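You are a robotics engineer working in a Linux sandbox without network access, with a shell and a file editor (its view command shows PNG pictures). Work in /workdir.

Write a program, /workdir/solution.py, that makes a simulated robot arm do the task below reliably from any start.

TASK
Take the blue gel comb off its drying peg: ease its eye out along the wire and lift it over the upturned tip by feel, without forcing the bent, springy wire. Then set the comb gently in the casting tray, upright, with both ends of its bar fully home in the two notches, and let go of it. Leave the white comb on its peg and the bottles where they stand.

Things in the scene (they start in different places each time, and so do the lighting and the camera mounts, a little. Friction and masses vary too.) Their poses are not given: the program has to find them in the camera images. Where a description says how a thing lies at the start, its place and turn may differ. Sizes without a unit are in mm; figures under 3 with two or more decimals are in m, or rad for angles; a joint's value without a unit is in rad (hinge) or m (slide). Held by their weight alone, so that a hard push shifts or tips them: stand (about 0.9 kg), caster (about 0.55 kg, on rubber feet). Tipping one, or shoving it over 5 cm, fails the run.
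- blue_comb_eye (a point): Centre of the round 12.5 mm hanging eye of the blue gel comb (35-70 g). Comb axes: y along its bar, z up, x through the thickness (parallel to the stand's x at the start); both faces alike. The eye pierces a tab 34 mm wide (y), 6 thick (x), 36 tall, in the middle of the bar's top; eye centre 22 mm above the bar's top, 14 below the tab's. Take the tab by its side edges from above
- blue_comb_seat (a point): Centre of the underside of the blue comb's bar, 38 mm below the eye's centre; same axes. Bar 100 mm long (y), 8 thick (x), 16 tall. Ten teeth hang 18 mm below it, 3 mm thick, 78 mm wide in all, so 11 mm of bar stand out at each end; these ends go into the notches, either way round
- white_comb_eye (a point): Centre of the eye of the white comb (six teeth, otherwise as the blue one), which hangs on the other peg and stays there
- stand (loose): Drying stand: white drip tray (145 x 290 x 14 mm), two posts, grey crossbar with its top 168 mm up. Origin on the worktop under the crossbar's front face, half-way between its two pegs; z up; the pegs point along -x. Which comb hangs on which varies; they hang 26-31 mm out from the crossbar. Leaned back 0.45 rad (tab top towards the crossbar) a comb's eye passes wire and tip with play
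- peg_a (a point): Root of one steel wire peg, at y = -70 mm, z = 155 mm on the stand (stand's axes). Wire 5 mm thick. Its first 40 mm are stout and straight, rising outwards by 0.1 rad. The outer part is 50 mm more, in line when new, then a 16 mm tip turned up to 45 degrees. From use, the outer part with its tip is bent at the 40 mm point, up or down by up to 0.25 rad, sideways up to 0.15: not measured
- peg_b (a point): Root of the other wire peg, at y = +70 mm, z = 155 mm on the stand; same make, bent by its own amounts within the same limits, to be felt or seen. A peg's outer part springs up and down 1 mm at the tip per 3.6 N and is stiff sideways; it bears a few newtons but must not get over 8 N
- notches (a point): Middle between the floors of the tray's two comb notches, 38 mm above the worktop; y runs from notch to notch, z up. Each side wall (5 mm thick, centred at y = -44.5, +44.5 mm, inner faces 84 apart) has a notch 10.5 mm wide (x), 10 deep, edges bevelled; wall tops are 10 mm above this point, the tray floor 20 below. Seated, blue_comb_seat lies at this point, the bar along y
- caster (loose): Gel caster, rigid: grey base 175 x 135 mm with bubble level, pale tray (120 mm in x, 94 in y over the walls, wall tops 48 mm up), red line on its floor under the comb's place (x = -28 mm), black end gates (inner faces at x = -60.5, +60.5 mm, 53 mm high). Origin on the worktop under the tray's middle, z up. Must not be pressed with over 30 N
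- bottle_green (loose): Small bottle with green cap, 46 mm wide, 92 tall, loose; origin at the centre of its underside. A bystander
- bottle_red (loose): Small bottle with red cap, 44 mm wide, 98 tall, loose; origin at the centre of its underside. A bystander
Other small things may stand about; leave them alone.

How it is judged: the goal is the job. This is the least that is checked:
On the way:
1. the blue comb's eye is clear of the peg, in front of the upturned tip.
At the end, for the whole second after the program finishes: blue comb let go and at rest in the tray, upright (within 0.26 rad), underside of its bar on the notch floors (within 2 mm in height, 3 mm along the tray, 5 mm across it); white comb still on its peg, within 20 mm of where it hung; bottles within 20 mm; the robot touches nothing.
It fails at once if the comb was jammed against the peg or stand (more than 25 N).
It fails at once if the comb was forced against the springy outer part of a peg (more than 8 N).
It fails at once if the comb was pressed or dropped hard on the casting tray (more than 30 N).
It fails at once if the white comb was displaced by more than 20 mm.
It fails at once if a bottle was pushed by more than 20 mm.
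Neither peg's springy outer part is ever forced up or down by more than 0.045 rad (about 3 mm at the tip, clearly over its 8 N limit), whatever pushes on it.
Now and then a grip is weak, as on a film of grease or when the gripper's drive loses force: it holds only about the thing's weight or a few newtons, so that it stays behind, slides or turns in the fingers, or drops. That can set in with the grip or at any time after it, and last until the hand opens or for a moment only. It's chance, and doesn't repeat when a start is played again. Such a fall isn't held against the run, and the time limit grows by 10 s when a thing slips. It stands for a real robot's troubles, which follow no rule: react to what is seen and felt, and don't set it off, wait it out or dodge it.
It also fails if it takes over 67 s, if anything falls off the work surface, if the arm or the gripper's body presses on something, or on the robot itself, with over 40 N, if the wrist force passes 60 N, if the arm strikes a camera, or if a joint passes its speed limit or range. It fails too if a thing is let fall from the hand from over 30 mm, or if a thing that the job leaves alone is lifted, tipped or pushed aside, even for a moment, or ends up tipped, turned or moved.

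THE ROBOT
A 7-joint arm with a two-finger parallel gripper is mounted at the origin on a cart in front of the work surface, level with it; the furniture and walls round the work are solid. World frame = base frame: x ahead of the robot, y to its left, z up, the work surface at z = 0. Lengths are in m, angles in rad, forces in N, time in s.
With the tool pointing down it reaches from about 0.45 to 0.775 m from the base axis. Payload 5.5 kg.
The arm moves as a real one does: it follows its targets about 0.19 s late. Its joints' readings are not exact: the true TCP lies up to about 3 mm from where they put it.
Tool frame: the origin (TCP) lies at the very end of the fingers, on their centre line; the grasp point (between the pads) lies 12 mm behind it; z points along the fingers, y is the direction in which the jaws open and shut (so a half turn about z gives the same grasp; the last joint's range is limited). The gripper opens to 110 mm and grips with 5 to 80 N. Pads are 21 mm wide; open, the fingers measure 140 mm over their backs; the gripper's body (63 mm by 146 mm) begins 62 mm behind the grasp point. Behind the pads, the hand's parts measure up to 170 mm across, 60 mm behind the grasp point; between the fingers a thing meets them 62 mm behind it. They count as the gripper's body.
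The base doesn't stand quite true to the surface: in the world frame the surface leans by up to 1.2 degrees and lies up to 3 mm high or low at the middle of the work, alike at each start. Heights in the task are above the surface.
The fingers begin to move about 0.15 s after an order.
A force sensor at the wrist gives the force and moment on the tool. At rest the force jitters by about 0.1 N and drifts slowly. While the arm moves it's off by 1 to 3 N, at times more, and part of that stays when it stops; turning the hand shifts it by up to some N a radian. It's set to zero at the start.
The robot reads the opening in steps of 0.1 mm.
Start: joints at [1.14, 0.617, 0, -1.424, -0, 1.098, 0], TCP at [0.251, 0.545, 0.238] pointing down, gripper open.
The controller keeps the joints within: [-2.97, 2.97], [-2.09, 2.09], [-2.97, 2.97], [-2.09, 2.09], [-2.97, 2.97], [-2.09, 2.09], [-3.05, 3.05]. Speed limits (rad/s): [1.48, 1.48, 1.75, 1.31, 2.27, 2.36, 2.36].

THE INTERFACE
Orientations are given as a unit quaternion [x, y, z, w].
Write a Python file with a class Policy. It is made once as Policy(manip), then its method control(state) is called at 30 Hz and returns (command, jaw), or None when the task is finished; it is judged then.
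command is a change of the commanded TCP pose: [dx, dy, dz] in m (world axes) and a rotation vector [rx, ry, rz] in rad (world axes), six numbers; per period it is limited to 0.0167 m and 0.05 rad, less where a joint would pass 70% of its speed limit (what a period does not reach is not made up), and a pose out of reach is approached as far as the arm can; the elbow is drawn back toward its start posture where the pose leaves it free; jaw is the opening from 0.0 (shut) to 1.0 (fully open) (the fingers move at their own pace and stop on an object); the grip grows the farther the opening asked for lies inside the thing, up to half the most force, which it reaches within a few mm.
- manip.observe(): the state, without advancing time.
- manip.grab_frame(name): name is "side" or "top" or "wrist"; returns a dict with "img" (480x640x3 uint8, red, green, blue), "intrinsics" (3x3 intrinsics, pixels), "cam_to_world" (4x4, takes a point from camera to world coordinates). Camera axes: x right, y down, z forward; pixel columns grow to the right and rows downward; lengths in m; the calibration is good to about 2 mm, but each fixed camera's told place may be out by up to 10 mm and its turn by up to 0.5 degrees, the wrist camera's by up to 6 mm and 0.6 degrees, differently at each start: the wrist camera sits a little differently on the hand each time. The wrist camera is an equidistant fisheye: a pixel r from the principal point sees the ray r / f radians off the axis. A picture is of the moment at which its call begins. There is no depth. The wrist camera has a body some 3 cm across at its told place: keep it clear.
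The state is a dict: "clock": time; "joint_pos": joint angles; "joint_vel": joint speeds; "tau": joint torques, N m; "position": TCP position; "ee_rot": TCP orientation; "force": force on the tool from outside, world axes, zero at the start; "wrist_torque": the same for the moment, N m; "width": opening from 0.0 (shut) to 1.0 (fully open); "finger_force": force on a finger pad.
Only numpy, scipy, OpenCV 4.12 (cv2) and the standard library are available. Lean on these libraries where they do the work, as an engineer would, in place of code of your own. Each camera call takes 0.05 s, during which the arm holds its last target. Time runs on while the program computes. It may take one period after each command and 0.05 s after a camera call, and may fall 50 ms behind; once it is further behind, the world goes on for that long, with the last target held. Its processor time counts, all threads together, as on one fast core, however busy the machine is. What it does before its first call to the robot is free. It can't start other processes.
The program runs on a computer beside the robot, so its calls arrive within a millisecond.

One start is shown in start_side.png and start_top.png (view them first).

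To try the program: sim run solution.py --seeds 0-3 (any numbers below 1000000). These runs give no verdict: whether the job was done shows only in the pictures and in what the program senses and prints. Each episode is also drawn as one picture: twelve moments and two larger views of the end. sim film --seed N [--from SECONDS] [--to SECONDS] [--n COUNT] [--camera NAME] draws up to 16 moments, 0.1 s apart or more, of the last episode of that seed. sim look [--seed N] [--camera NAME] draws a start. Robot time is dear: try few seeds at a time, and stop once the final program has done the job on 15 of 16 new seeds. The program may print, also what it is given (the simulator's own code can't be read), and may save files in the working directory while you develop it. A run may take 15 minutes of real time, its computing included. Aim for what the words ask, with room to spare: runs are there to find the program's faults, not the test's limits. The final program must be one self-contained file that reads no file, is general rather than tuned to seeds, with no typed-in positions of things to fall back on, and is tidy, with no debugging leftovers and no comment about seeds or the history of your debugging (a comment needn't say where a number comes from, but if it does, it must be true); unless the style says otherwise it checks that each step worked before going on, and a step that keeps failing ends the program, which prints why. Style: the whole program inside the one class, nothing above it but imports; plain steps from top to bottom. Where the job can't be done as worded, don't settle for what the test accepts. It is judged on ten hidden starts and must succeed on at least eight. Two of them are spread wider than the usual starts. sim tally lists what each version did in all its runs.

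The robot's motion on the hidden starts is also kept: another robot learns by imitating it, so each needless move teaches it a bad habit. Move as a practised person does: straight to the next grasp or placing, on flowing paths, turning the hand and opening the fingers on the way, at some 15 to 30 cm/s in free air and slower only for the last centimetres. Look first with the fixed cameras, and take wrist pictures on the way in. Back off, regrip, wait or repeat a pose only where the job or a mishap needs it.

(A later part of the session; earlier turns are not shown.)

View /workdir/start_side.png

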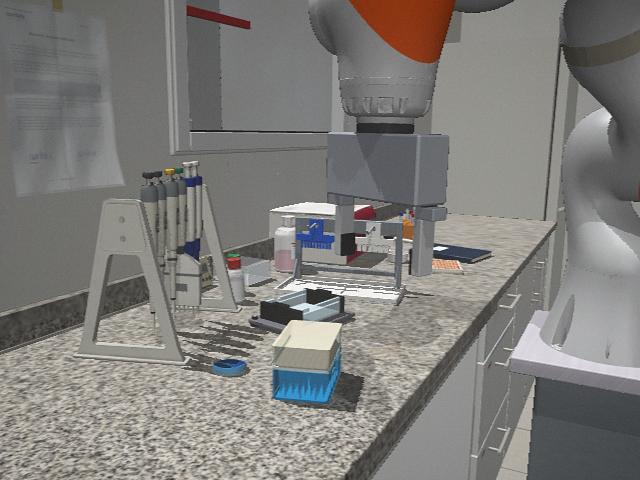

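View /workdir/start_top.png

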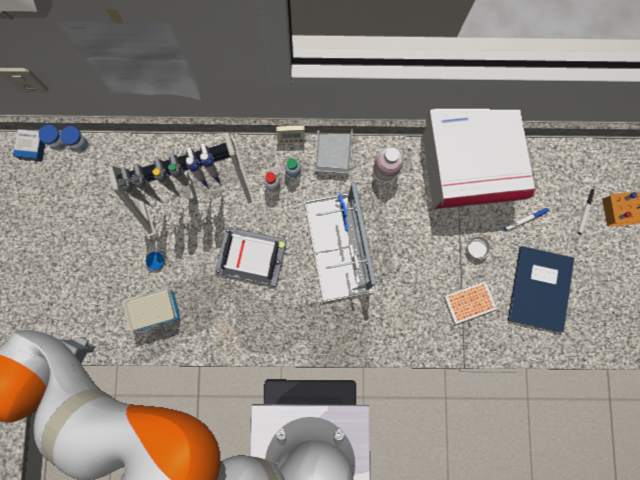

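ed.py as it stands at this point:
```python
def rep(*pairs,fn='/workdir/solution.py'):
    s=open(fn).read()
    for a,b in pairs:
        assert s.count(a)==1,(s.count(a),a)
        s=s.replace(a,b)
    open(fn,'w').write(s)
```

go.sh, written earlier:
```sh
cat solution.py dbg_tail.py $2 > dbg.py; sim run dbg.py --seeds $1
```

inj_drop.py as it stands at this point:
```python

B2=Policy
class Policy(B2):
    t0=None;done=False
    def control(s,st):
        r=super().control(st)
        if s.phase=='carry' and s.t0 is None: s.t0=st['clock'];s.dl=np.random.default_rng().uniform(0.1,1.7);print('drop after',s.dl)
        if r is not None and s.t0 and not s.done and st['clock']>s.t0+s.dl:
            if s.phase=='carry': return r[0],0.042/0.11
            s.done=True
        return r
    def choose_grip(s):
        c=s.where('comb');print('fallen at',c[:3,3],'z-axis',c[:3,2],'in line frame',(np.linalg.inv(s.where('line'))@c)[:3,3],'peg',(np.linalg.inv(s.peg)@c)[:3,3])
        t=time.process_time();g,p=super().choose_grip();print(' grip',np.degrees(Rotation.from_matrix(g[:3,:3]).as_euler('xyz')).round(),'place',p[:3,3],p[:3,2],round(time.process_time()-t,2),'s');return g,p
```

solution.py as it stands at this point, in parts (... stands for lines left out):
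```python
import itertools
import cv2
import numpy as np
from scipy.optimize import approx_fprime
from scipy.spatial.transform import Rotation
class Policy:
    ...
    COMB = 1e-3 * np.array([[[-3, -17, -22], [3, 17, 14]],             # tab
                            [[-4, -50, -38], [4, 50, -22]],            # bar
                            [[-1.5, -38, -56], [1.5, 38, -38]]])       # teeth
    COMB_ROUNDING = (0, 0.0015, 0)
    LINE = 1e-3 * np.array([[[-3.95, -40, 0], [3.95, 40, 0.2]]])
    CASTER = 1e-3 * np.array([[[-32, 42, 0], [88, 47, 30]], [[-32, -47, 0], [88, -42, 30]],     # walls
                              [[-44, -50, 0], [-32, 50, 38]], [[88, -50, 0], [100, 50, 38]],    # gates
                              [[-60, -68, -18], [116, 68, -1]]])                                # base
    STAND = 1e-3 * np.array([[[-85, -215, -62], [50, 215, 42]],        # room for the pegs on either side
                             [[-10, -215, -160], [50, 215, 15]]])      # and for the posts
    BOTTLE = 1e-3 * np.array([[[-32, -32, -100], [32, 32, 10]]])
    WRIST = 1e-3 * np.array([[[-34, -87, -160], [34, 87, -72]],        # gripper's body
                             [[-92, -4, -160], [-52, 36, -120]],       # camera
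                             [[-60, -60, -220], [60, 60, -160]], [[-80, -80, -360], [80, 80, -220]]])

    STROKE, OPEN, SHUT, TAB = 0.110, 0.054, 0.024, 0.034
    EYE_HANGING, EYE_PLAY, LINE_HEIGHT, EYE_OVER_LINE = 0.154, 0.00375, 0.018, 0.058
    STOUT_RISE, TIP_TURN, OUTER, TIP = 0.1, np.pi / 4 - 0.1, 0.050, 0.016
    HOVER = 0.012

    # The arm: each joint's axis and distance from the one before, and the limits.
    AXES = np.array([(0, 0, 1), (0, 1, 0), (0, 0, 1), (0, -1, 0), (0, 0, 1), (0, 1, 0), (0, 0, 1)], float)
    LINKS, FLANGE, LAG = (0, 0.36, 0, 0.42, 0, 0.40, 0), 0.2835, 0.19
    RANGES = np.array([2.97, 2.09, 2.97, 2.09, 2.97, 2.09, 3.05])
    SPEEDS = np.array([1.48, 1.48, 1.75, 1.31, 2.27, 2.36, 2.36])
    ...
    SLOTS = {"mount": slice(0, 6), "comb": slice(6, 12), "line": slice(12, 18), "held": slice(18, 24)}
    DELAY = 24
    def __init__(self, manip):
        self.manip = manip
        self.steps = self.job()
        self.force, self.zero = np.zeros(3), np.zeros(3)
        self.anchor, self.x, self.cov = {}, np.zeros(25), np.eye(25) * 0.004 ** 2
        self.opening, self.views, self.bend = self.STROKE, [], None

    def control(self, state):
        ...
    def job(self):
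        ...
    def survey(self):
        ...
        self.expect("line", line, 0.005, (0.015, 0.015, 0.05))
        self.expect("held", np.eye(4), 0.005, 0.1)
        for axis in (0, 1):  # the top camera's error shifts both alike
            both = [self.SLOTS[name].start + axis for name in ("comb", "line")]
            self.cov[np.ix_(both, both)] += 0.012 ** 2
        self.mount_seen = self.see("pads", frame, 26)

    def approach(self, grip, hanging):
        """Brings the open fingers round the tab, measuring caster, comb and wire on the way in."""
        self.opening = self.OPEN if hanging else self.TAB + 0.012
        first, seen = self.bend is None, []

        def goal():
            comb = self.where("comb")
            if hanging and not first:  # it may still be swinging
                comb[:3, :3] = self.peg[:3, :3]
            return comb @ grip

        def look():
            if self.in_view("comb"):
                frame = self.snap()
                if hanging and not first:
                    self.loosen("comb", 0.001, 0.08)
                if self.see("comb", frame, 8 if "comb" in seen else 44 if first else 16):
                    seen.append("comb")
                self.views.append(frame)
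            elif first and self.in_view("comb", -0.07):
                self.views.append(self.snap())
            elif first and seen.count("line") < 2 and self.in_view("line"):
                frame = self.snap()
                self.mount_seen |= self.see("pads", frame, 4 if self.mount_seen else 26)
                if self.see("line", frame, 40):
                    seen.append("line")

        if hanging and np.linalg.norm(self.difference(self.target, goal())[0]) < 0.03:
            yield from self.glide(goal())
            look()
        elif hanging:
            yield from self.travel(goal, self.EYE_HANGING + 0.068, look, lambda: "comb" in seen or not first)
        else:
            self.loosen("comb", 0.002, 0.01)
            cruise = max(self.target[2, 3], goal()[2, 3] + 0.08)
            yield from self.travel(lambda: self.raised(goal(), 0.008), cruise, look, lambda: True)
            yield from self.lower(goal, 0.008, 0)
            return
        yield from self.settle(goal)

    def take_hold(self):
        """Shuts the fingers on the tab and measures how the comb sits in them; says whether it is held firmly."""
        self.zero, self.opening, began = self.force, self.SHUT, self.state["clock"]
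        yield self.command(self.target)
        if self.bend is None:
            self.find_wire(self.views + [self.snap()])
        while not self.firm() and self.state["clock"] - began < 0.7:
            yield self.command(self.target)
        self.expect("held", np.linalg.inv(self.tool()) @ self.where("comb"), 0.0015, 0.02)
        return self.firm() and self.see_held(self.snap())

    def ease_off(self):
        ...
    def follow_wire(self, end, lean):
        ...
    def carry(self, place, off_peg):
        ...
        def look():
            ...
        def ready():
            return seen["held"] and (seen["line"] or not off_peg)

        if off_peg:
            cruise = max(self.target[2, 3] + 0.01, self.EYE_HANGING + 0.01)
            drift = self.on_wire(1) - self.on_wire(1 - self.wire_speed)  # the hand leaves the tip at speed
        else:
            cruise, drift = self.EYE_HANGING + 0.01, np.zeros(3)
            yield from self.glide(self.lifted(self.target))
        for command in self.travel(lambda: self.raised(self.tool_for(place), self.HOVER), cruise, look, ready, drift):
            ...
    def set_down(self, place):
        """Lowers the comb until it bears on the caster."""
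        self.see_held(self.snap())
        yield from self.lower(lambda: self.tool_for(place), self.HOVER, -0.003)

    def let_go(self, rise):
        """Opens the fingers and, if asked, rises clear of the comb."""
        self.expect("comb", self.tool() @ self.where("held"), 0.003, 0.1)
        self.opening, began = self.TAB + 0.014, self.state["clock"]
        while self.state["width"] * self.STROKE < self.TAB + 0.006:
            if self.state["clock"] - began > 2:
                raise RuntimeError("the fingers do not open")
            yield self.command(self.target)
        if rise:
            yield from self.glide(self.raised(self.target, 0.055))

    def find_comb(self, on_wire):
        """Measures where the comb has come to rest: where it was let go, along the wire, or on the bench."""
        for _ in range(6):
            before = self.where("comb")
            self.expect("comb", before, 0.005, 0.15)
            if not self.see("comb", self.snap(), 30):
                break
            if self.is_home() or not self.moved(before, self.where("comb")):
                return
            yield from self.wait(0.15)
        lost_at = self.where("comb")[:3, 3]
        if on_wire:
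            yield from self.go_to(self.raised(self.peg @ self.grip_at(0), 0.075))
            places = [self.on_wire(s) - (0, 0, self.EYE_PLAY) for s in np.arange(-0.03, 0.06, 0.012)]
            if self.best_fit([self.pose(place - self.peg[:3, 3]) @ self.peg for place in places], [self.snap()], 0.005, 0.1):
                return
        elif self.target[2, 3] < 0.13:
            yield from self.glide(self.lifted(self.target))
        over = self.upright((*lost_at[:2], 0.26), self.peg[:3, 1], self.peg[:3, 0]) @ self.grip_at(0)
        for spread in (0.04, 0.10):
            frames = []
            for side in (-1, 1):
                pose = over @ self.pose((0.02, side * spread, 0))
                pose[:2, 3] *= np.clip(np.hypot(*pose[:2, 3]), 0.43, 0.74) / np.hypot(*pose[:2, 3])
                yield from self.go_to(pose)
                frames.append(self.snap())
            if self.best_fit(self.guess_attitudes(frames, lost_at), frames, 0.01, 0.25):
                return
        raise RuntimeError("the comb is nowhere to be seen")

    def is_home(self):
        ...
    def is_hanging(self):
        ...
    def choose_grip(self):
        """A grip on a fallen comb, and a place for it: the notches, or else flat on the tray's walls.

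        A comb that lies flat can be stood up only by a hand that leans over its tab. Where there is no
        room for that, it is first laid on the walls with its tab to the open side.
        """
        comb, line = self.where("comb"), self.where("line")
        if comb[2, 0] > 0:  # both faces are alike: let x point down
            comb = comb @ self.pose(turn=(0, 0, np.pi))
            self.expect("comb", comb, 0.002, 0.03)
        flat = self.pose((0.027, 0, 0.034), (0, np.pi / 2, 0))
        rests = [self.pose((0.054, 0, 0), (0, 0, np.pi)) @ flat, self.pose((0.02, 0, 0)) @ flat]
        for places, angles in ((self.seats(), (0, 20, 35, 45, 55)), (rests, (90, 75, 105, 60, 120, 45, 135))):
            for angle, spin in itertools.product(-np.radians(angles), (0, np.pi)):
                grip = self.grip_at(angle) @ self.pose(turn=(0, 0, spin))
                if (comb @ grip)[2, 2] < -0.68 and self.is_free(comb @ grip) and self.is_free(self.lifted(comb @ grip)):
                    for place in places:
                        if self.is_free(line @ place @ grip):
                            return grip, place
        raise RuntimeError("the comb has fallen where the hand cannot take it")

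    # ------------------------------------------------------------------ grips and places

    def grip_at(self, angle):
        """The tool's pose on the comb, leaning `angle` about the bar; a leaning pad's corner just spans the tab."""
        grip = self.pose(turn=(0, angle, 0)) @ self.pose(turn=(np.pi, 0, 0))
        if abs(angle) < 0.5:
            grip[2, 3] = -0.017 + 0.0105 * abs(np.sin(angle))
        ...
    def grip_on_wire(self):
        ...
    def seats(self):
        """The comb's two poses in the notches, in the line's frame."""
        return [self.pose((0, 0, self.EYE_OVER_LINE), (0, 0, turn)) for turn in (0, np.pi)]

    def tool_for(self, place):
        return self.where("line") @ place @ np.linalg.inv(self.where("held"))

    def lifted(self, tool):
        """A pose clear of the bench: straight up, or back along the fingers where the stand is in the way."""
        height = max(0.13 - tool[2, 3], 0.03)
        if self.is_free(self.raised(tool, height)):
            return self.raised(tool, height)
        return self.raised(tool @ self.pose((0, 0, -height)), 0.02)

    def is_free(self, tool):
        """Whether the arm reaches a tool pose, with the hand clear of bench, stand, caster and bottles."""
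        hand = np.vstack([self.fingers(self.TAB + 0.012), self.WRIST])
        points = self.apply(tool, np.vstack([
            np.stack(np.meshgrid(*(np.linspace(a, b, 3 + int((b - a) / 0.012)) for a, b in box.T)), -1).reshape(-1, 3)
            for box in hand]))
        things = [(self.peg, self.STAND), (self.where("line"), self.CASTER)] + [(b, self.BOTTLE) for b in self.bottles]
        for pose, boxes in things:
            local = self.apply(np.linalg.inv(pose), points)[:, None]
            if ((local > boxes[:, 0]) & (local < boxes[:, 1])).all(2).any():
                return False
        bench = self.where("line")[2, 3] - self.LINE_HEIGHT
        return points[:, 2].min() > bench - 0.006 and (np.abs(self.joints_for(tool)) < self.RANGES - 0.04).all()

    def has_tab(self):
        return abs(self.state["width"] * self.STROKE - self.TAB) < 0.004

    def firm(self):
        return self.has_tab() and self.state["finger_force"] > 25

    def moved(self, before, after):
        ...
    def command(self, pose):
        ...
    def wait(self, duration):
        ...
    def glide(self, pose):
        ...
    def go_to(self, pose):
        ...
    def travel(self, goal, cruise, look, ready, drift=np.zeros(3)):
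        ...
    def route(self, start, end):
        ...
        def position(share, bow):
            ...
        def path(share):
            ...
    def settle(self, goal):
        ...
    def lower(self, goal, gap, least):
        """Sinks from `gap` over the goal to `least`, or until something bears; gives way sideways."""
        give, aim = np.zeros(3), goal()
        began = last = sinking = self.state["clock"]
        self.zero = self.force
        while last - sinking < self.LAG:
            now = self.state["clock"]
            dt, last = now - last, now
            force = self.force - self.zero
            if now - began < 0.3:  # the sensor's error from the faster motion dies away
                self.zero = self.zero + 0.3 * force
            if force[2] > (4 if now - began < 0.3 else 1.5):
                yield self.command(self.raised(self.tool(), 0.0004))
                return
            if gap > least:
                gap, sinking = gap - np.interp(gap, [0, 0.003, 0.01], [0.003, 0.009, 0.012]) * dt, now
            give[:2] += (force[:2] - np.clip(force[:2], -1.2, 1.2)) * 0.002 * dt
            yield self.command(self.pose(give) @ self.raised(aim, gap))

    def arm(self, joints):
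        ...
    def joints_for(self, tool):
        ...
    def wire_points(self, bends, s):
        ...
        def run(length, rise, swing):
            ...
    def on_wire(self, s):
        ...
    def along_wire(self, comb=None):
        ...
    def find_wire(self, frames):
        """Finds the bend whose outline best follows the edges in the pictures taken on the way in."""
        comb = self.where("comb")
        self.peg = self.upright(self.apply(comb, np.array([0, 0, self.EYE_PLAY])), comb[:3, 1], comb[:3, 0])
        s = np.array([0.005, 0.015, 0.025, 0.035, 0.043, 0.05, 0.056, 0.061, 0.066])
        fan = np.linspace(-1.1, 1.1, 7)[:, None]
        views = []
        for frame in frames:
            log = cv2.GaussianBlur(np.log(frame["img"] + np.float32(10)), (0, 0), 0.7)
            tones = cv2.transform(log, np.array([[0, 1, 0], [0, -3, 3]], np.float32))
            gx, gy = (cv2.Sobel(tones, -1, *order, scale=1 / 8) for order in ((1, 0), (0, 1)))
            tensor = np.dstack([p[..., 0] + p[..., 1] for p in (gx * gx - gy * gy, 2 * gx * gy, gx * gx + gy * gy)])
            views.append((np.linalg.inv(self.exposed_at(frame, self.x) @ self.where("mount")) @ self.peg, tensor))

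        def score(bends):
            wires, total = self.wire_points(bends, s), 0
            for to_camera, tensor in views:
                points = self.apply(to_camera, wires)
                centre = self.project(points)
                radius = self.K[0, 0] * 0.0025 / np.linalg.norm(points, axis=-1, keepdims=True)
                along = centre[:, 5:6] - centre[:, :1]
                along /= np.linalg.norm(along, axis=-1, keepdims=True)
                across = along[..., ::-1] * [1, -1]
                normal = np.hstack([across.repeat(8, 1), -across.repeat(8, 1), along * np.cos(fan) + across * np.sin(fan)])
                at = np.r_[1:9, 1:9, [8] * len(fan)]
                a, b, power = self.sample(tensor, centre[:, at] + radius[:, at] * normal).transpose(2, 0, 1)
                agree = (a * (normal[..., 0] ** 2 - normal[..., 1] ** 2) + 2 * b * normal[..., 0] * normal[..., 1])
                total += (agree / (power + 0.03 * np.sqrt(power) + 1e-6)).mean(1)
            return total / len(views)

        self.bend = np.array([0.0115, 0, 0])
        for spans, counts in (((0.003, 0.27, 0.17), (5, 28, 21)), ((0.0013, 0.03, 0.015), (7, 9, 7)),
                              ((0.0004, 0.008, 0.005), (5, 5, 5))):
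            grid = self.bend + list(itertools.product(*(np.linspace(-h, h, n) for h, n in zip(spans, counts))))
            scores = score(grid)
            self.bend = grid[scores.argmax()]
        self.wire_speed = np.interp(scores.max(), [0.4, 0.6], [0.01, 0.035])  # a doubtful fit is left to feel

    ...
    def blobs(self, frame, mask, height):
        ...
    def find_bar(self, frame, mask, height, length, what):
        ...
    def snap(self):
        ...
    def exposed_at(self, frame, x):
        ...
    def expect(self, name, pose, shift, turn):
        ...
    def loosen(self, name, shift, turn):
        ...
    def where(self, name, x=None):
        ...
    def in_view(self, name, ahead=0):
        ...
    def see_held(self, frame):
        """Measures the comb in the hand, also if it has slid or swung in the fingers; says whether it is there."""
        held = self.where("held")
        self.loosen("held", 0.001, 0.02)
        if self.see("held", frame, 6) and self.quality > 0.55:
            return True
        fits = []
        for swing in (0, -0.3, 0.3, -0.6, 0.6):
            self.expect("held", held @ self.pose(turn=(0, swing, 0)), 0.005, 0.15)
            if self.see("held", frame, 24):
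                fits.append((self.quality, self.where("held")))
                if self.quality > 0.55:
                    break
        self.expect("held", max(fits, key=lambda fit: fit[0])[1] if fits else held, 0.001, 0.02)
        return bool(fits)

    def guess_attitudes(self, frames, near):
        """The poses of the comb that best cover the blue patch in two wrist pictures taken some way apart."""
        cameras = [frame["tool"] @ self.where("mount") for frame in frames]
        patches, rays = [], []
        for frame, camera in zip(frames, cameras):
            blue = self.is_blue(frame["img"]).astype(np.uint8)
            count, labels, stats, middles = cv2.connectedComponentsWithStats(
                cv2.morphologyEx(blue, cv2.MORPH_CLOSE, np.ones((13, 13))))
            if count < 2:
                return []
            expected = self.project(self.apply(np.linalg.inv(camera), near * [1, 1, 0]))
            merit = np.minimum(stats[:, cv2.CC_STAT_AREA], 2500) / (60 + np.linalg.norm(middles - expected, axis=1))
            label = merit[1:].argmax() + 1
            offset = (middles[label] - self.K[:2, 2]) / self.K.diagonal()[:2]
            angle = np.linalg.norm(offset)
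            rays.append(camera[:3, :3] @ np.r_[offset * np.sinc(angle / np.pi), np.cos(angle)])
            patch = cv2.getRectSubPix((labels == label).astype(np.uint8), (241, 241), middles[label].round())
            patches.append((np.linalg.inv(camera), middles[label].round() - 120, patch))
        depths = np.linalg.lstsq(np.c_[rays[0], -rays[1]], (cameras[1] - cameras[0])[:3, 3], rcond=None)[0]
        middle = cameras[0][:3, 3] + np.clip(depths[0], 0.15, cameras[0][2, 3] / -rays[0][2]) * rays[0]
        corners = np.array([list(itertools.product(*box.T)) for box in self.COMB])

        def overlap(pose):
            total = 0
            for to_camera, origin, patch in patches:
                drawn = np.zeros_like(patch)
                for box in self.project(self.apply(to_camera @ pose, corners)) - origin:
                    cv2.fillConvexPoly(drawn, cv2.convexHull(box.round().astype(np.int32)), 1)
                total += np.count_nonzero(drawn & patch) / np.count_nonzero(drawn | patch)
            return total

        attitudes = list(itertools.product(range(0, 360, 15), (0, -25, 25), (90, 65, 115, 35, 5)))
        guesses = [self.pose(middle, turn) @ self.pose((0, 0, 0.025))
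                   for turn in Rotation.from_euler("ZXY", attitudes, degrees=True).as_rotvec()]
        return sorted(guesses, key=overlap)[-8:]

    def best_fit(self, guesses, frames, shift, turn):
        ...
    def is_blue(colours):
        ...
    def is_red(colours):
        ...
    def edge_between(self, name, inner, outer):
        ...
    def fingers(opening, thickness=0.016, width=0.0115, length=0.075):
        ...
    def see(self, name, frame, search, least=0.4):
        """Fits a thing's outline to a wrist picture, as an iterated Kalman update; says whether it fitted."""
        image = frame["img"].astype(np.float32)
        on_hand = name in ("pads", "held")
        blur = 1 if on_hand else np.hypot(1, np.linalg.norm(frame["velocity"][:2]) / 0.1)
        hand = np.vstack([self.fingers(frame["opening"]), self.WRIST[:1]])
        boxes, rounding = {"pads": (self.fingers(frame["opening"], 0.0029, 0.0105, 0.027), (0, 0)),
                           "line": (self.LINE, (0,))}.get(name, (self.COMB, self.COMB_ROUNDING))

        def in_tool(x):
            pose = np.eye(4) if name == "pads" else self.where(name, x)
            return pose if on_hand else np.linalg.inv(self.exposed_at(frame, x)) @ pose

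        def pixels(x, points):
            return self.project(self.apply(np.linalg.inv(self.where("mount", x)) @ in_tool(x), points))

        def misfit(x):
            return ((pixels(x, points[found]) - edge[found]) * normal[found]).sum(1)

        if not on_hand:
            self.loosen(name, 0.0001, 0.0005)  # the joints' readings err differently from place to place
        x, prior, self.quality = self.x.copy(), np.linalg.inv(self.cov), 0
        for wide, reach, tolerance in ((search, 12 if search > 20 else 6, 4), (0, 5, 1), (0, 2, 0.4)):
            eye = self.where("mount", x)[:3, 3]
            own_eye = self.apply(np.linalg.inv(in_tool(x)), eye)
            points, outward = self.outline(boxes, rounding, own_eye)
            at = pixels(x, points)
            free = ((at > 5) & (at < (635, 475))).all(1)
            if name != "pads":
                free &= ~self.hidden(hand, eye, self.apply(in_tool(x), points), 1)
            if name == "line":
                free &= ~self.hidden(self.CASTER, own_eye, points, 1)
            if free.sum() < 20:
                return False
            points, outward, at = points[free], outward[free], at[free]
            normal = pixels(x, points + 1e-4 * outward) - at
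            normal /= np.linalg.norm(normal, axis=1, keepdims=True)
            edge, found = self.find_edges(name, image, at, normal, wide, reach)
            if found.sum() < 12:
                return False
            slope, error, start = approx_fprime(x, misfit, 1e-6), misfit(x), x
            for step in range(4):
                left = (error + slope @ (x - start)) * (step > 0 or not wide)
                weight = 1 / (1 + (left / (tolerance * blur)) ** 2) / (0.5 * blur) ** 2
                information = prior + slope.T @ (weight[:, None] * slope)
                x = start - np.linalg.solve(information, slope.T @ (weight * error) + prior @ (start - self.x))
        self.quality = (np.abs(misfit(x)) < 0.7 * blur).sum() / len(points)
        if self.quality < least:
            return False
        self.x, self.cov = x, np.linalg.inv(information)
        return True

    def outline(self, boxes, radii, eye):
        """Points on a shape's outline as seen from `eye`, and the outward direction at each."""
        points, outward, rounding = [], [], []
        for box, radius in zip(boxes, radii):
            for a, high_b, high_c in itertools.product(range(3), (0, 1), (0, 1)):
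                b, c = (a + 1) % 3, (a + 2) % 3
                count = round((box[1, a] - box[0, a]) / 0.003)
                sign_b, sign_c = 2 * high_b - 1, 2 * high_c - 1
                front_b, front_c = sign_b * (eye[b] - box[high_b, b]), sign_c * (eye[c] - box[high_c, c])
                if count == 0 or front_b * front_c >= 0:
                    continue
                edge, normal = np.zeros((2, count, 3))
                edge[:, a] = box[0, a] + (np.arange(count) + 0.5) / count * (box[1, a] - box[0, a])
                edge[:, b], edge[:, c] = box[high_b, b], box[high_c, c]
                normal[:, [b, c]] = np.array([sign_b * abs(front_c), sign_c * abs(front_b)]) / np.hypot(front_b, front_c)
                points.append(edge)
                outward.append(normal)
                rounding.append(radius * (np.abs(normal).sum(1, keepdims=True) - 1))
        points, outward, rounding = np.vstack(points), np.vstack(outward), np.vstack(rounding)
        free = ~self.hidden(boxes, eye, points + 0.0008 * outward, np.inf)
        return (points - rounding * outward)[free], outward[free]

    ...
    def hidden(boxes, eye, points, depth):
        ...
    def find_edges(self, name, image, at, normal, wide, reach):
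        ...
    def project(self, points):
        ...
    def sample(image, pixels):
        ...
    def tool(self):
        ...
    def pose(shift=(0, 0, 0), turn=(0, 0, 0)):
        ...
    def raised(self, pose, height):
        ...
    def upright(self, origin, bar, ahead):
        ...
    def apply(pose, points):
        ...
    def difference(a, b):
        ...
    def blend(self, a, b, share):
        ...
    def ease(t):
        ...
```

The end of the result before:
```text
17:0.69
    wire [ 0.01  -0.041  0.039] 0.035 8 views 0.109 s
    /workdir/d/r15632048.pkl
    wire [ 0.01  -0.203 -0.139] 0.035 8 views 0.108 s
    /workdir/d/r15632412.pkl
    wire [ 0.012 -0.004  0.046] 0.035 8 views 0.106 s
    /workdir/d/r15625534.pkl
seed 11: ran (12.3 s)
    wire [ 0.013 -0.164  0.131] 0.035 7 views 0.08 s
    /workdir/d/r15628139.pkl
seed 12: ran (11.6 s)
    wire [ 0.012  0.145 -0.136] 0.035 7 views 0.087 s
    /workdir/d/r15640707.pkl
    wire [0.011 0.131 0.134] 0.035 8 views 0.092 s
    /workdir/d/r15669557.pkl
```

```bash
cd /workdir; cat > wt.py <<'E'
import pickle,sys,cv2,numpy as np,glob,importlib
np.set_printoptions(precision=3,suppress=True,linewidth=200)
rows=[]
for fn in ['r15632048','r15632412','r15625534','r15628139','r15640707','r15669557']:
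  D=pickle.load(open(f'd/{fn}.pkl','rb'));F=D['frames'];w=D['w']
  Policy=importlib.import_module(sys.argv[1]).Policy
  class M:
    i=len(F)-3
    def observe(s): return F[s.i][2]
    def grab_frame(s,n): s.i+=1;return F[s.i-1][3]
  p=Policy(M());p.x=w['x'];p.anchor=w['anchor'];p.K=w['K'];V=w['views']
  T=[p.snap() for _ in range(3)]
  def fit(v): p.find_wire(v);return p.bend*1
  tr=fit(T+V[-1:]);print(fn,'tau',p.x[24:]*1000,'truth',tr,fit(T+V[-3:]),'all',fit(V),'drop1',fit(V[1:]),'drop2',fit(V[2:]),'first3+last',fit(V[:3]+V[-1:]))
  row=[]
  for f in V[:4]+V[-1:]+T:
    C=np.linalg.inv(p.exposed_at(f,p.x)@p.where('mount'))@p.peg;P=p.apply(C,p.wire_points(tr,np.array([0,.025,.05,.066]))[0]);uv=p.project(P);c=(uv[3]+[0,20]).round()
    im=cv2.resize(cv2.getRectSubPix(f['img'],(47,65),c)[:,:,::-1],None,fx=5,fy=5,interpolation=cv2.INTER_CUBIC)
    for u,q in zip(uv,P): cv2.circle(im,tuple(np.int32((u-c+[23.5,32.5])*5)),int(5*434.7*.0025/np.linalg.norm(q)),(0,0,255))
    row.append(im)
  rows.append(np.hstack(row))
cv2.imwrite('m.png',np.vstack(rows))
E
python3 wt.py solution
```

View /workdir/m.png

```text
r15632048 tau [4.752] truth [ 0.01  -0.038  0.039] [ 0.01  -0.034  0.039] all [ 0.01  -0.041  0.039] drop1 [ 0.01  -0.034  0.037] drop2 [ 0.01  -0.034  0.037] first3+last [ 0.01  -0.045  0.039]
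r15632412 tau [3.519] truth [ 0.01  -0.203 -0.139] [ 0.01  -0.203 -0.139] all [ 0.01  -0.203 -0.139] drop1 [ 0.01  -0.204 -0.139] drop2 [ 0.01  -0.208 -0.139] first3+last [ 0.01  -0.203 -0.139]
r15625534 tau [0.997] truth [ 0.012 -0.023  0.049] [ 0.012 -0.023  0.049] all [ 0.012 -0.004  0.046] drop1 [ 0.012 -0.034  0.049] drop2 [ 0.012 -0.035  0.049] first3+last [ 0.012 -0.004  0.046]
r15628139 tau [15.574] truth [ 0.013 -0.167  0.131] [ 0.013 -0.167  0.131] all [ 0.013 -0.164  0.131] drop1 [ 0.013 -0.182  0.134] drop2 [ 0.013 -0.182  0.134] first3+last [ 0.013 -0.172  0.131]
r15640707 tau [1.435] truth [ 0.012  0.15  -0.136] [ 0.012  0.148 -0.136] all [ 0.012  0.145 -0.136] drop1 [ 0.012  0.145 -0.136] drop2 [ 0.012  0.145 -0.136] first3+last [ 0.012  0.145 -0.136]
r15669557 tau [5.464] truth [0.011 0.13  0.134] [0.011 0.13  0.134] all [0.011 0.131 0.134] drop1 [0.011 0.122 0.134] drop2 [0.011 0.131 0.134] first3+last [0.011 0.131 0.134]
```

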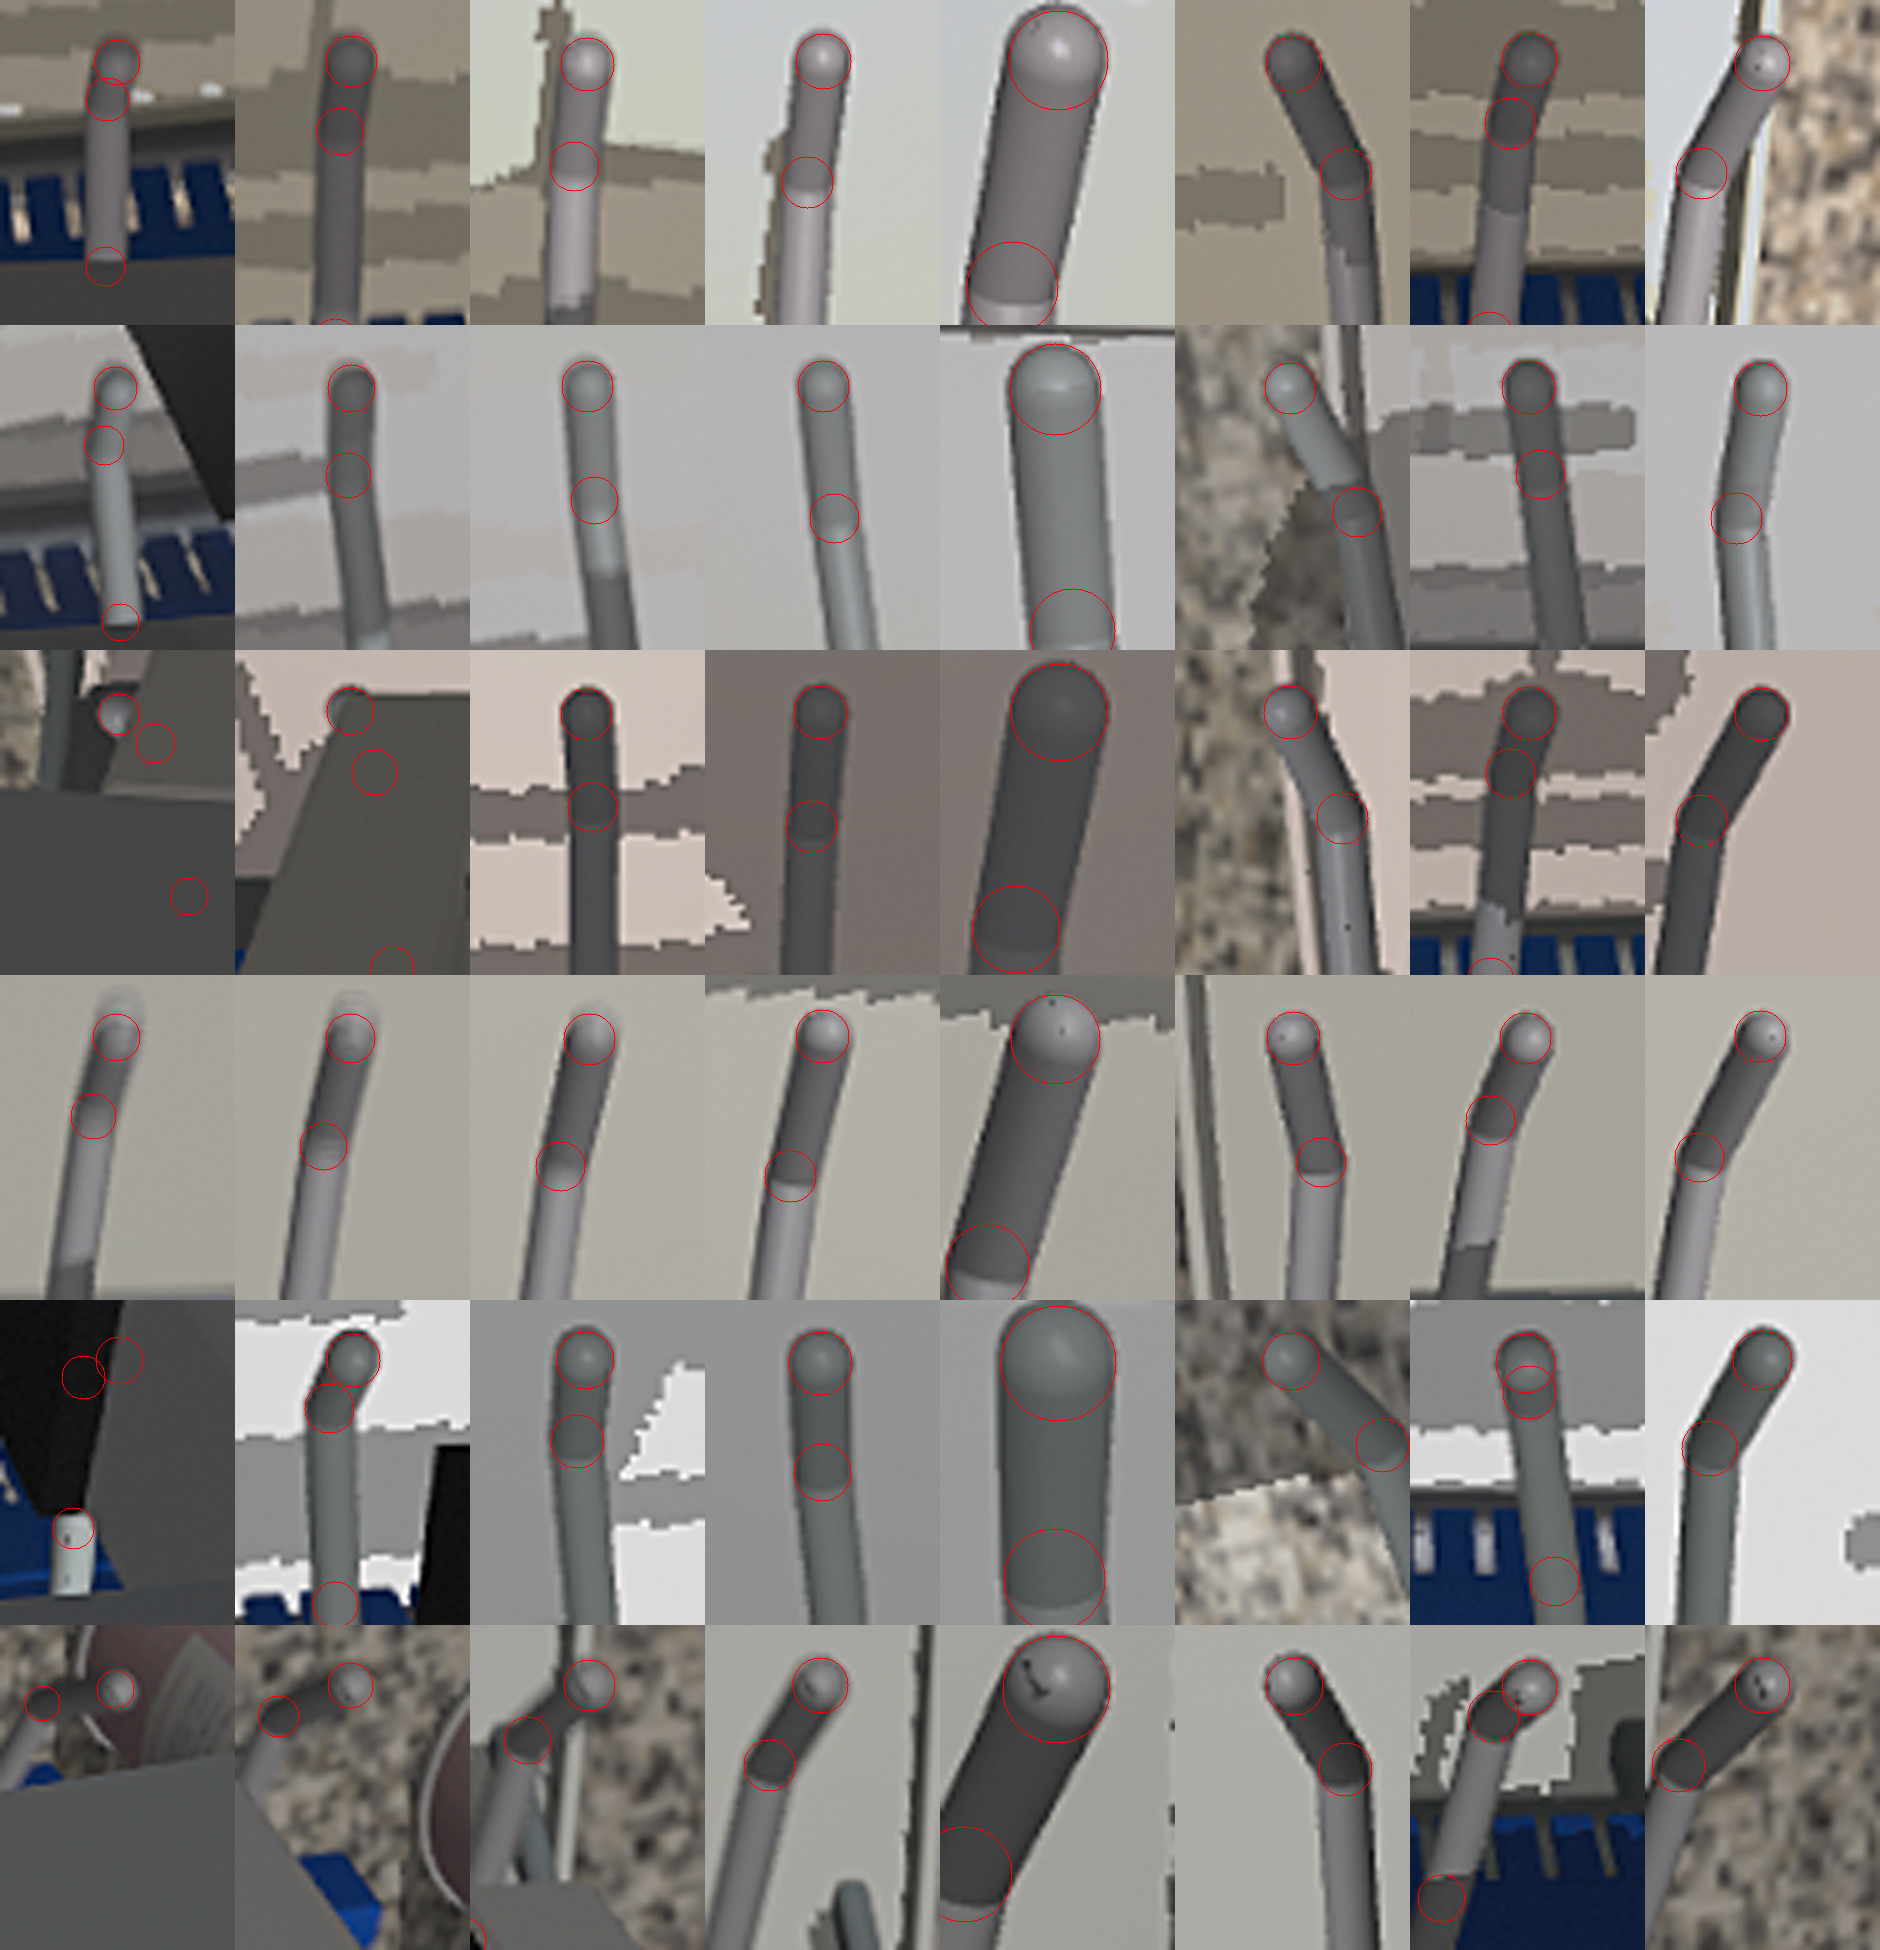

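```bash
cd /workdir; python3 - <<'E'
from ed import rep
s=open('solution.py').read()
def part(a,b): return s[s.index(a):s.index(b)]
rep((part("    def approach(","    def take_hold("),'''    def approach(self, grip, hanging):
        """Brings the open fingers round the tab, measuring caster, wire and comb on the way in."""
        self.opening = self.OPEN if hanging else self.NARROW
        first, seen = self.bend is None, []

        def goal():
            comb = self.where("comb")
            if hanging and not first:  # it may still be swinging
                comb[:3, :3] = self.peg[:3, :3]
            return comb @ grip

        def look():
            if self.in_view("comb"):
                self.views.append(self.snap())
                if not first:
                    self.loosen("comb", 0.001, 0.08 if hanging else 0.005)
                if self.see("comb", self.views[-1], 8 if "comb" in seen else 44 if first else 16):
                    seen.append("comb")
            elif first and self.in_view("comb", -0.07):  # the wire's tip comes into view before the comb
                self.views.append(self.snap())
            elif first and seen.count("line") < 2 and self.in_view("line"):
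                frame = self.snap()
                self.mount_seen |= self.see("pads", frame, 26)
                if self.see("line", frame, 40):
                    seen.append("line")

        def ready():
            return not first or (self.mount_seen and "comb" in seen)

        shift, turn = self.difference(self.target, goal())
        near = np.linalg.norm(shift) < 0.03 and np.linalg.norm(turn) < 0.8
        if hanging:
            if near:
                yield from self.glide(goal())
                look()
            else:
                yield from self.travel(goal, self.EYE_HANGING + 0.068, look, ready)
            yield from self.settle(goal)
        else:
            if not near:
                clear = self.way_out(goal())
                yield from self.travel(lambda: clear, max(self.target[2, 3], clear[2, 3]), look, ready)
            yield from self.glide(self.raised(goal(), 0.008))
            look()
            yield from self.lower(goal(), 0.008, 0)

'''),
("yield from self.lower(lambda: self.tool_for(place), self.HOVER, -0.003)","yield from self.lower(self.tool_for(place), self.HOVER, -0.003)"),
("give, aim = np.zeros(3), goal()","give = np.zeros(3)"),("self.raised(aim, gap)","self.raised(goal, gap)"),
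("STROKE, OPEN, SHUT, TAB = 0.110, 0.054, 0.024, 0.034","STROKE, OPEN, NARROW, SHUT, TAB = 0.110, 0.054, 0.046, 0.024, 0.034"),
("self.opening, began = self.TAB + 0.014,","self.opening, began = self.NARROW,"),
("self.fingers(self.TAB + 0.012)","self.fingers(self.NARROW)"),
('''            drift = self.on_wire(1) - self.on_wire(1 - self.wire_speed)  # the hand leaves the tip at speed
''','''            tip = self.on_wire(self.OUTER + self.TIP) - self.on_wire(self.OUTER)
            drift = tip / self.TIP * self.wire_speed  # the hand keeps the speed with which it left the tip
'''),
('''            yield from self.glide(self.lifted(self.target))
        for command''','''            yield from self.glide(self.way_out(self.target))
        for command'''),
("            yield from self.glide(self.lifted(self.target))\n        over","            yield from self.glide(self.way_out(self.target))\n        over"),
(part("        flat = self.pose((0.027","    # ------------------------------------------------------------------ grips"),'''        flat = self.pose((0.027, 0, 0.034), (0, np.pi / 2, 0))
        rests = [self.pose((0.054, 0, 0), (0, 0, np.pi)) @ flat, self.pose((0.02, 0, 0)) @ flat]
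        seats = sorted(self.seats(), key=lambda seat: -(line @ seat)[:3, 1] @ comb[:3, 1])
        spins = (0, np.pi) if comb[:3, 1] @ self.target[:3, 1] < 0 else (np.pi, 0)  # the lesser turn first
        for places, angles in ((seats, (0, 20, 35, 45)), (rests, (90, 75, 105, 60, 120, 45, 135))):
            for angle, spin in itertools.product(-np.radians(angles), spins):
                grip = self.grip_at(angle) @ self.pose(turn=(0, 0, spin))
                if (comb @ grip)[2, 2] < -0.66 and self.is_free(comb @ grip, self.way_out(comb @ grip)):
                    for place in places:
                        if self.is_free(line @ place @ grip, self.raised(line @ place @ grip, 0.05)):
                            return grip, place
        raise RuntimeError("the comb has fallen where the hand cannot take it")

'''),
(part("    def lifted(","    def has_tab("),'''    def way_out(self, tool):
        """A pose clear of the bench: straight up, or back along the fingers where a peg is in the way."""
        height = max(0.13 - tool[2, 3], 0.03)
        if self.is_free(tool, self.raised(tool, height)):
            return self.raised(tool, height)
        return self.raised(tool @ self.pose((0, 0, -height)), 0.02)

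    def is_free(self, low, high):
        """Whether the hand can move between two poses, and come down to the higher, without touching a thing."""
        hand = np.vstack([
            np.stack(np.meshgrid(*(np.linspace(a, b, 2 + int((b - a) / 0.022)) for a, b in box.T)), -1).reshape(-1, 3)
            for box in np.vstack([self.fingers(self.NARROW), self.WRIST])])
        things = [(self.peg, self.STAND), (self.where("line"), self.CASTER)] + [(b, self.BOTTLE) for b in self.bottles]
        if (np.abs(self.joints_for(low)) > self.RANGES - 0.04).any():
            return False
        if self.apply(low, hand)[:, 2].min() < self.where("line")[2, 3] - self.LINE_HEIGHT - 0.006:
            return False
        for tool in [self.blend(low, high, share) for share in (0, 0.3, 0.6, 1)] + [self.raised(high, 0.05)]:
            for pose, boxes in things:
                points = self.apply(np.linalg.inv(pose) @ tool, hand)[:, None]
                if ((points > boxes[:, 0]) & (points < boxes[:, 1])).all(2).any():
                    return False
        return True

'''),
(part("    STAND = ","    BOTTLE ="),'''    STAND = 1e-3 * np.array([[[-8, -215, -160], [50, 215, 15]]]        # frame, and pegs on either side of ours
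                            + [[[-82, y - 16, -22], [0, y + 16, 42]] for y in (-140, 0, 140)])
'''),
('''        for swing in (0, -0.3, 0.3, -0.6, 0.6):
            self.expect("held", held @ self.pose(turn=(0, swing, 0)), 0.005, 0.15)
''','''        for swing, slide in itertools.product((0, -0.3, 0.3, -0.6, 0.6), (0, -0.015)):
            self.expect("held", held @ self.pose((0, 0, slide), (0, swing, 0)), 0.005, 0.15)
'''),
('''        blur = 1 if on_hand else np.hypot(1, np.linalg.norm(frame["velocity"][:2]) / 0.1)
''','''        smear = np.linalg.norm(frame["velocity"][:2]) * (2 * abs(self.x[self.DELAY]) + 0.008)
        blur = 1 if on_hand else np.hypot(1, smear / 0.001)
'''),
("np.eye(25) * 0.004 ** 2","np.eye(25) * 0.008 ** 2"),
('''            views.append((np.linalg.inv(self.exposed_at''','''            for finger in self.silhouette(self.fingers(frame["opening"]), np.linalg.inv(self.where("mount"))):
                cv2.fillConvexPoly(tensor, finger, (0, 0, 0))
            views.append((np.linalg.inv(self.exposed_at'''),
("def score(bends):","def score(bends, views):"),
('''            scores = score(grid)
            self.bend = grid[scores.argmax()]
''','''            self.bend = grid[score(grid, views).argmax()]
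'''),
("        self.wire_speed = np.interp(scores.max(), [0.4, 0.6], [0.01, 0.035])  # a doubtful fit is left to feel\n","        trust = score(self.bend, views[-4:])[0]\n        self.wire_speed = np.interp(trust, [0.4, 0.6], [0.01, 0.035])  # a doubtful fit is left to feel\n"),
('''        corners = np.array([list(itertools.product(*box.T)) for box in self.COMB])
''',''),
('''                for box in self.project(self.apply(to_camera @ pose, corners)) - origin:
                    cv2.fillConvexPoly(drawn, cv2.convexHull(box.round().astype(np.int32)), 1)
''','''                for polygon in self.silhouette(self.COMB, to_camera @ pose):
                    cv2.fillConvexPoly(drawn, polygon - origin, 1)
'''),
("middles[label].round() - 120, patch","np.int32(middles[label].round() - 120), patch"),
('''    def outline(self''','''    def silhouette(self, boxes, to_camera):
        """The polygon that each box covers in the picture."""
        corners = boxes[:, list(itertools.product((0, 1), repeat=3)), (0, 1, 2)]
        return [cv2.convexHull(np.int32(pixels.round())) for pixels in self.project(self.apply(to_camera, corners))]

    def outline(self'''),
)
rep(("np.degrees(Rotation.from_matrix(g[:3,:3]).as_euler('xyz')).round()","g[:3,2],g[1,1].round()"),fn='inj_drop.py')
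rep(("s.dl=np.random.default_rng().uniform(0.1,1.7)","s.dl=np.random.default_rng().uniform(0.1,2.3)"),fn='inj_drop.py')
E
python3 wt.py solution; rm d/r14*; bash go.sh 10-15 inj_drop.py | grep -vE "peaks|drawn" | cut -c1-520
```

```text
r15632048 tau [4.752] truth [ 0.01  -0.038  0.039] [ 0.01  -0.034  0.039] all [ 0.01  -0.041  0.039] drop1 [ 0.01  -0.034  0.037] drop2 [ 0.01  -0.034  0.037] first3+last [ 0.01  -0.045  0.039]
r15632412 tau [3.519] truth [ 0.01  -0.203 -0.139] [ 0.01  -0.203 -0.139] all [ 0.01  -0.203 -0.139] drop1 [ 0.01  -0.204 -0.139] drop2 [ 0.01  -0.208 -0.139] first3+last [ 0.01  -0.203 -0.139]
r15625534 tau [0.997] truth [ 0.012 -0.023  0.049] [ 0.012 -0.023  0.049] all [ 0.012 -0.004  0.046] drop1 [ 0.012 -0.034  0.049] drop2 [ 0.012 -0.035  0.049] first3+last [ 0.012 -0.004  0.046]
r15628139 tau [15.574] truth [ 0.013 -0.167  0.131] [ 0.013 -0.167  0.131] all [ 0.013 -0.164  0.131] drop1 [ 0.013 -0.182  0.134] drop2 [ 0.013 -0.182  0.134] first3+last [ 0.013 -0.172  0.131]
r15640707 tau [1.435] truth [ 0.012  0.15  -0.136] [ 0.012  0.148 -0.136] all [ 0.012  0.145 -0.136] drop1 [ 0.012  0.145 -0.136] drop2 [ 0.012  0.145 -0.136] first3+last [ 0.012  0.145 -0.136]
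r15669557 tau [5.464] truth [0.011 0.13  0.134] [0.011 0.13  0.134] all [0.011 0.131 0.134] drop1 [0.011 0.122 0.134] drop2 [0.011 0.131 0.134] first3+last [0.011 0.131 0.134]
seed 10: ran (14.48 s, 0.7 s of it while the program computed)
  printed:
    wire [ 0.012 -0.012  0.049] 0.035 8 views 0.138 s
    drop after 1.594167863480321
    The comb has dropped.
    fallen at [0.43  0.175 0.028] z-axis [-0.05   0.717 -0.695] in line frame [-0.013 -0.004  0.013] peg [-0.41   0.127 -0.124]
    Stopped: the comb has fallen where the hand cannot take it
    approach@0.0 take_hold@5.7 ease_off@6.0 carry@8.8 find_comb@10.6 end 12.5
    take_hold Fmax 0.3; ease_off Fmax 1.8; carry Fmax 5.9; minfinger 0 fails [(10.62, 'comb', 0.21)] minq {'held': 0.84, 'comb': 0.23, 'pads': 0.96, 'line': 1.0} maxcpu 0.016
    final seat err mm [13.608  1.722 18.938] [ 2.773  0.11  -1.162]
    /workdir/d/r15825706.pkl
seed 11: ran (37.11 s, 0.68 s of it while the program computed)
  printed:
    /workdir/dbg.py:59: UserWarning: Gimbal lock detected. Setting third angle to zero since it is not possible to uniquely determine all angles.
      return next(self.steps, None)
    wire [ 0.013 -0.164  0.131] 0.035 7 views 0.133 s
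    drop after 0.6157330410369241
    The comb has dropped.
    fallen at [ 0.51  -0.061 -0.001] z-axis [-0.151 -0.987  0.047] in line frame [ 0.32  -0.079 -0.018] peg [-0.166  0.079 -0.153]
     grip [180. -90.   0.] place [0.027 0.    0.034] [-1.  0.  0.] 0.02 s
    fallen at [0.482 0.243 0.05 ] z-axis [-0.319  0.948  0.007] in line frame [0.027 0.    0.038] peg [-0.455 -0.019 -0.103]
     grip [180. -45.   0.] place [0.    0.    0.058] [0. 0. 1.] 0.02 s
    approach@0.0 take_hold@5.5 ease_off@5.7 carry@8.6 find_comb@9.4 approach@11.5 take_hold@15.1 carry@15.3 set_down@21.3 let_go@22.3 approach@23.2 take_hold@27.1 carry@27.4 set_down@33.6 let_go@34.8 end 35.7
    take_hold Fmax 0.4; ease_off Fmax 1.7; carry Fmax 4.5; set_down Fmax 7.4; let_go Fmax 12.1; minfinger 0 fails [(9.6, 'comb', 0.0), (20.27, 'line', 0.0), (20.52, 'line', 0.0), (32.96, 'line', 0.0), (33.21, 'line', 0.0)] minq {'pads': 0.97, 'line': 0.58, 'comb': 0.49, 'held': 0.8} maxcpu 0.016
    final seat err mm [-0.09   0.14   1.754] [-0.001 -0.011 -0.011]
    /workdir/d/r15906149.pkl
seed 12: ran (38.08 s, 0.64 s of it while the program computed)
  printed:
    /workdir/dbg.py:59: UserWarning: Gimbal lock detected. Setting third angle to zero since it is not possible to uniquely determine all angles.
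      return next(self.steps, None)
    wire [ 0.012  0.145 -0.136] 0.035 7 views 0.122 s
    drop after 0.7643562010088979
    The comb has dropped.
    fallen at [0.592 0.055 0.001] z-axis [ 0.17  -0.985  0.015] in line frame [ 0.158  0.151 -0.018] peg [-0.183  0.017 -0.153]
     grip [180. -90.   0.] place [0.027 0.    0.034] [-1.  0.  0.] 0.02 s
    fallen at [0.411 0.145 0.05 ] z-axis [-0.253  0.967  0.019] in line frame [0.027 0.    0.034] peg [-0.238 -0.177 -0.104]
     grip [180. -45.   0.] place [0.    0.    0.058] [0. 0. 1.] 0.02 s
    approach@0.0 take_hold@4.8 ease_off@5.0 carry@7.8 find_comb@8.9 approach@11.0 take_hold@14.5 carry@14.7 set_down@21.3 let_go@23.0 approach@23.9 take_hold@27.7 carry@28.0 set_down@34.1 let_go@35.8 end 36.7
    take_hold Fmax 0.7; ease_off Fmax 1.7; carry Fmax 3.4; set_down Fmax 3.9; let_go Fmax 6.3; minfinger 0 fails [(8.91, 'comb', 0.28), (19.94, 'line', 0.0), (20.19, 'line', 0.0), (20.44, 'line', 0.0), (33.56, 'line', 0.0), (33.81, 'line', 0.0)] minq {'comb': 0.71, 'line': 1.0, 'pads': 0.99, 'held': 0.81} maxcpu 0.016
    final seat err mm [-0.187 -0.085  0.075] [-0.001 -0.008  0.002]
    /workdir/d/r15872857.pkl
seed 13: ran (13.03 s, 0.62 s of it while the program computed)
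  printed:
    wire [0.011 0.237 0.09 ] 0.035 7 views 0.111 s
    drop after 0.20287967966015985
    The comb has dropped.
    fallen at [ 0.487 -0.019  0.013] z-axis [-0.025 -0.998 -0.054] in line frame [ 0.289 -0.055 -0.004] peg [-0.067 -0.014 -0.141]
    Stopped: the comb has fallen where the hand cannot take it
    approach@0.0 take_hold@4.8 ease_off@5.0 carry@7.8 find_comb@8.3 end 11.1
    take_hold Fmax 0.4; ease_off Fmax 2.6; carry Fmax 3.5; minfinger 0 fails [(8.5, 'comb', 0.0)] minq {'line': 1.0, 'held': 0.86, 'pads': 1.0, 'comb': 0.26} maxcpu 0.015
    final seat err mm [251.617 -57.546 -21.81 ] [-0.065  1.624  0.061]
    /workdir/d/r15828788.pkl
seed 14: ran (13.17 s, 0.6 s of it while the program computed)
  printed:
    wire [ 0.013  0.131 -0.1  ] 0.035 7 views 0.118 s
    drop after 0.3203029471687262
    The comb has dropped.
    fallen at [ 0.57  -0.025  0.014] z-axis [0.399 0.905 0.146] in line frame [ 0.216  0.025 -0.003] peg [-0.101 -0.027 -0.14 ]
    Stopped: the comb has fallen where the hand cannot take it
    approach@0.0 take_hold@5.0 ease_off@5.3 carry@8.1 find_comb@8.7 end 11.3
    take_hold Fmax 1.0; ease_off Fmax 2.1; carry Fmax 4.0; minfinger 0 fails [(8.88, 'comb', 0.0), (11.28, 'comb', 0.17), (11.28, 'comb', 0.12), (11.28, 'comb', 0.12), (11.28, 'comb', 0.18)] minq {'line': 1.0, 'held': 0.86, 'comb': 0.24, 'pads': 0.94} maxcpu 0.016
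    final seat err mm [246.254   2.826 -28.313] [-1.706  0.685  2.065]
    /workdir/d/r15856693.pkl
seed 15: ran (25.85 s, 0.6 s of it while the program computed)
  printed:
    wire [ 0.011 -0.214  0.134] 0.034 7 views 0.119 s
    drop after 1.4253087713332473
    The comb has dropped.
    fallen at [0.423 0.164 0.001] z-axis [ 0.916 -0.399  0.046] in line frame [ 0.036 -0.112 -0.012] peg [-0.324 -0.285 -0.153]
     grip [180. -55.   0.] place [0.    0.    0.058] [0. 0. 1.] 0.02 s
    approach@0.0 take_hold@5.2 ease_off@5.5 carry@8.3 find_comb@10.0 approach@11.9 take_hold@16.4 carry@16.6 set_down@22.2 let_go@23.6 end 24.5
    take_hold Fmax 5.7; ease_off Fmax 1.5; carry Fmax 9.0; set_down Fmax 4.0; let_go Fmax 6.8; minfinger 0 fails [(9.97, 'comb', 0.26), (21.33, 'line', 0.0), (21.58, 'line', 0.0), (21.83, 'line', 0.0)] minq {'held': 0.73, 'comb': 0.41, 'pads': 1.0, 'line': 0.4} maxcpu 0.016
    final seat err mm [-1.096  0.048  0.674] [ 0.001 -0.085 -0.012]
    /workdir/d/r15927439.pkl
6 run
Traceback (most recent call last):
  File "<stdin>", line 4, in <module>
  File "/workdir/ed.py", line 4, in rep
    assert s.count(a)==1,(s.count(a),a)
           ^^^^^^^^^^^^^
AssertionError: (0, '    def lifted(self, tool):\n        """A pose clear of the bench: straight up, or back along the fingers where the stand is in the way."""\n        height = max(0.13 - tool[2, 3], 0.03)\n        if self.is_free(self.raised(tool, height)):\n            return self.raised(tool, height)\n        return self.raised(tool @ self.pose((0, 0, -height)), 0.02)\n\n    def is_free(self, tool):\n        """Whether the arm reaches a tool pose, with the hand clear of bench, stand, caster and bottles."""\n        hand = np.vstack([self.fingers(self.TAB + 0.012), self.WRIST])\n        points = self.apply(tool, np.vstack([\n            np.stack(np.meshgrid(*(np.linspace(a, b, 3 + int((b - a) / 0.012)) for a, b in box.T)), -1).reshape(-1, 3)\n            for box in hand]))\n        things = [(self.peg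, self.STAND), (self.where("line"), self.CASTER)] + [(b, self.BOTTLE) for b in self.bottles]\n        for pose, boxes in things:\n            local = self.apply(np.linalg.inv(pose), points)[:, None]\n            if ((local > boxes[:, 0]) & (local < boxes[:, 1])).all(2).any():\n                return False\n        bench = self.where("line")[2, 3] - self.LINE_HEIGHT\n        return points[:, 2].min() > bench - 0.006 and (np.abs(self.joints_for(tool)) < self.RANGES - 0.04).all()\n\n')
```

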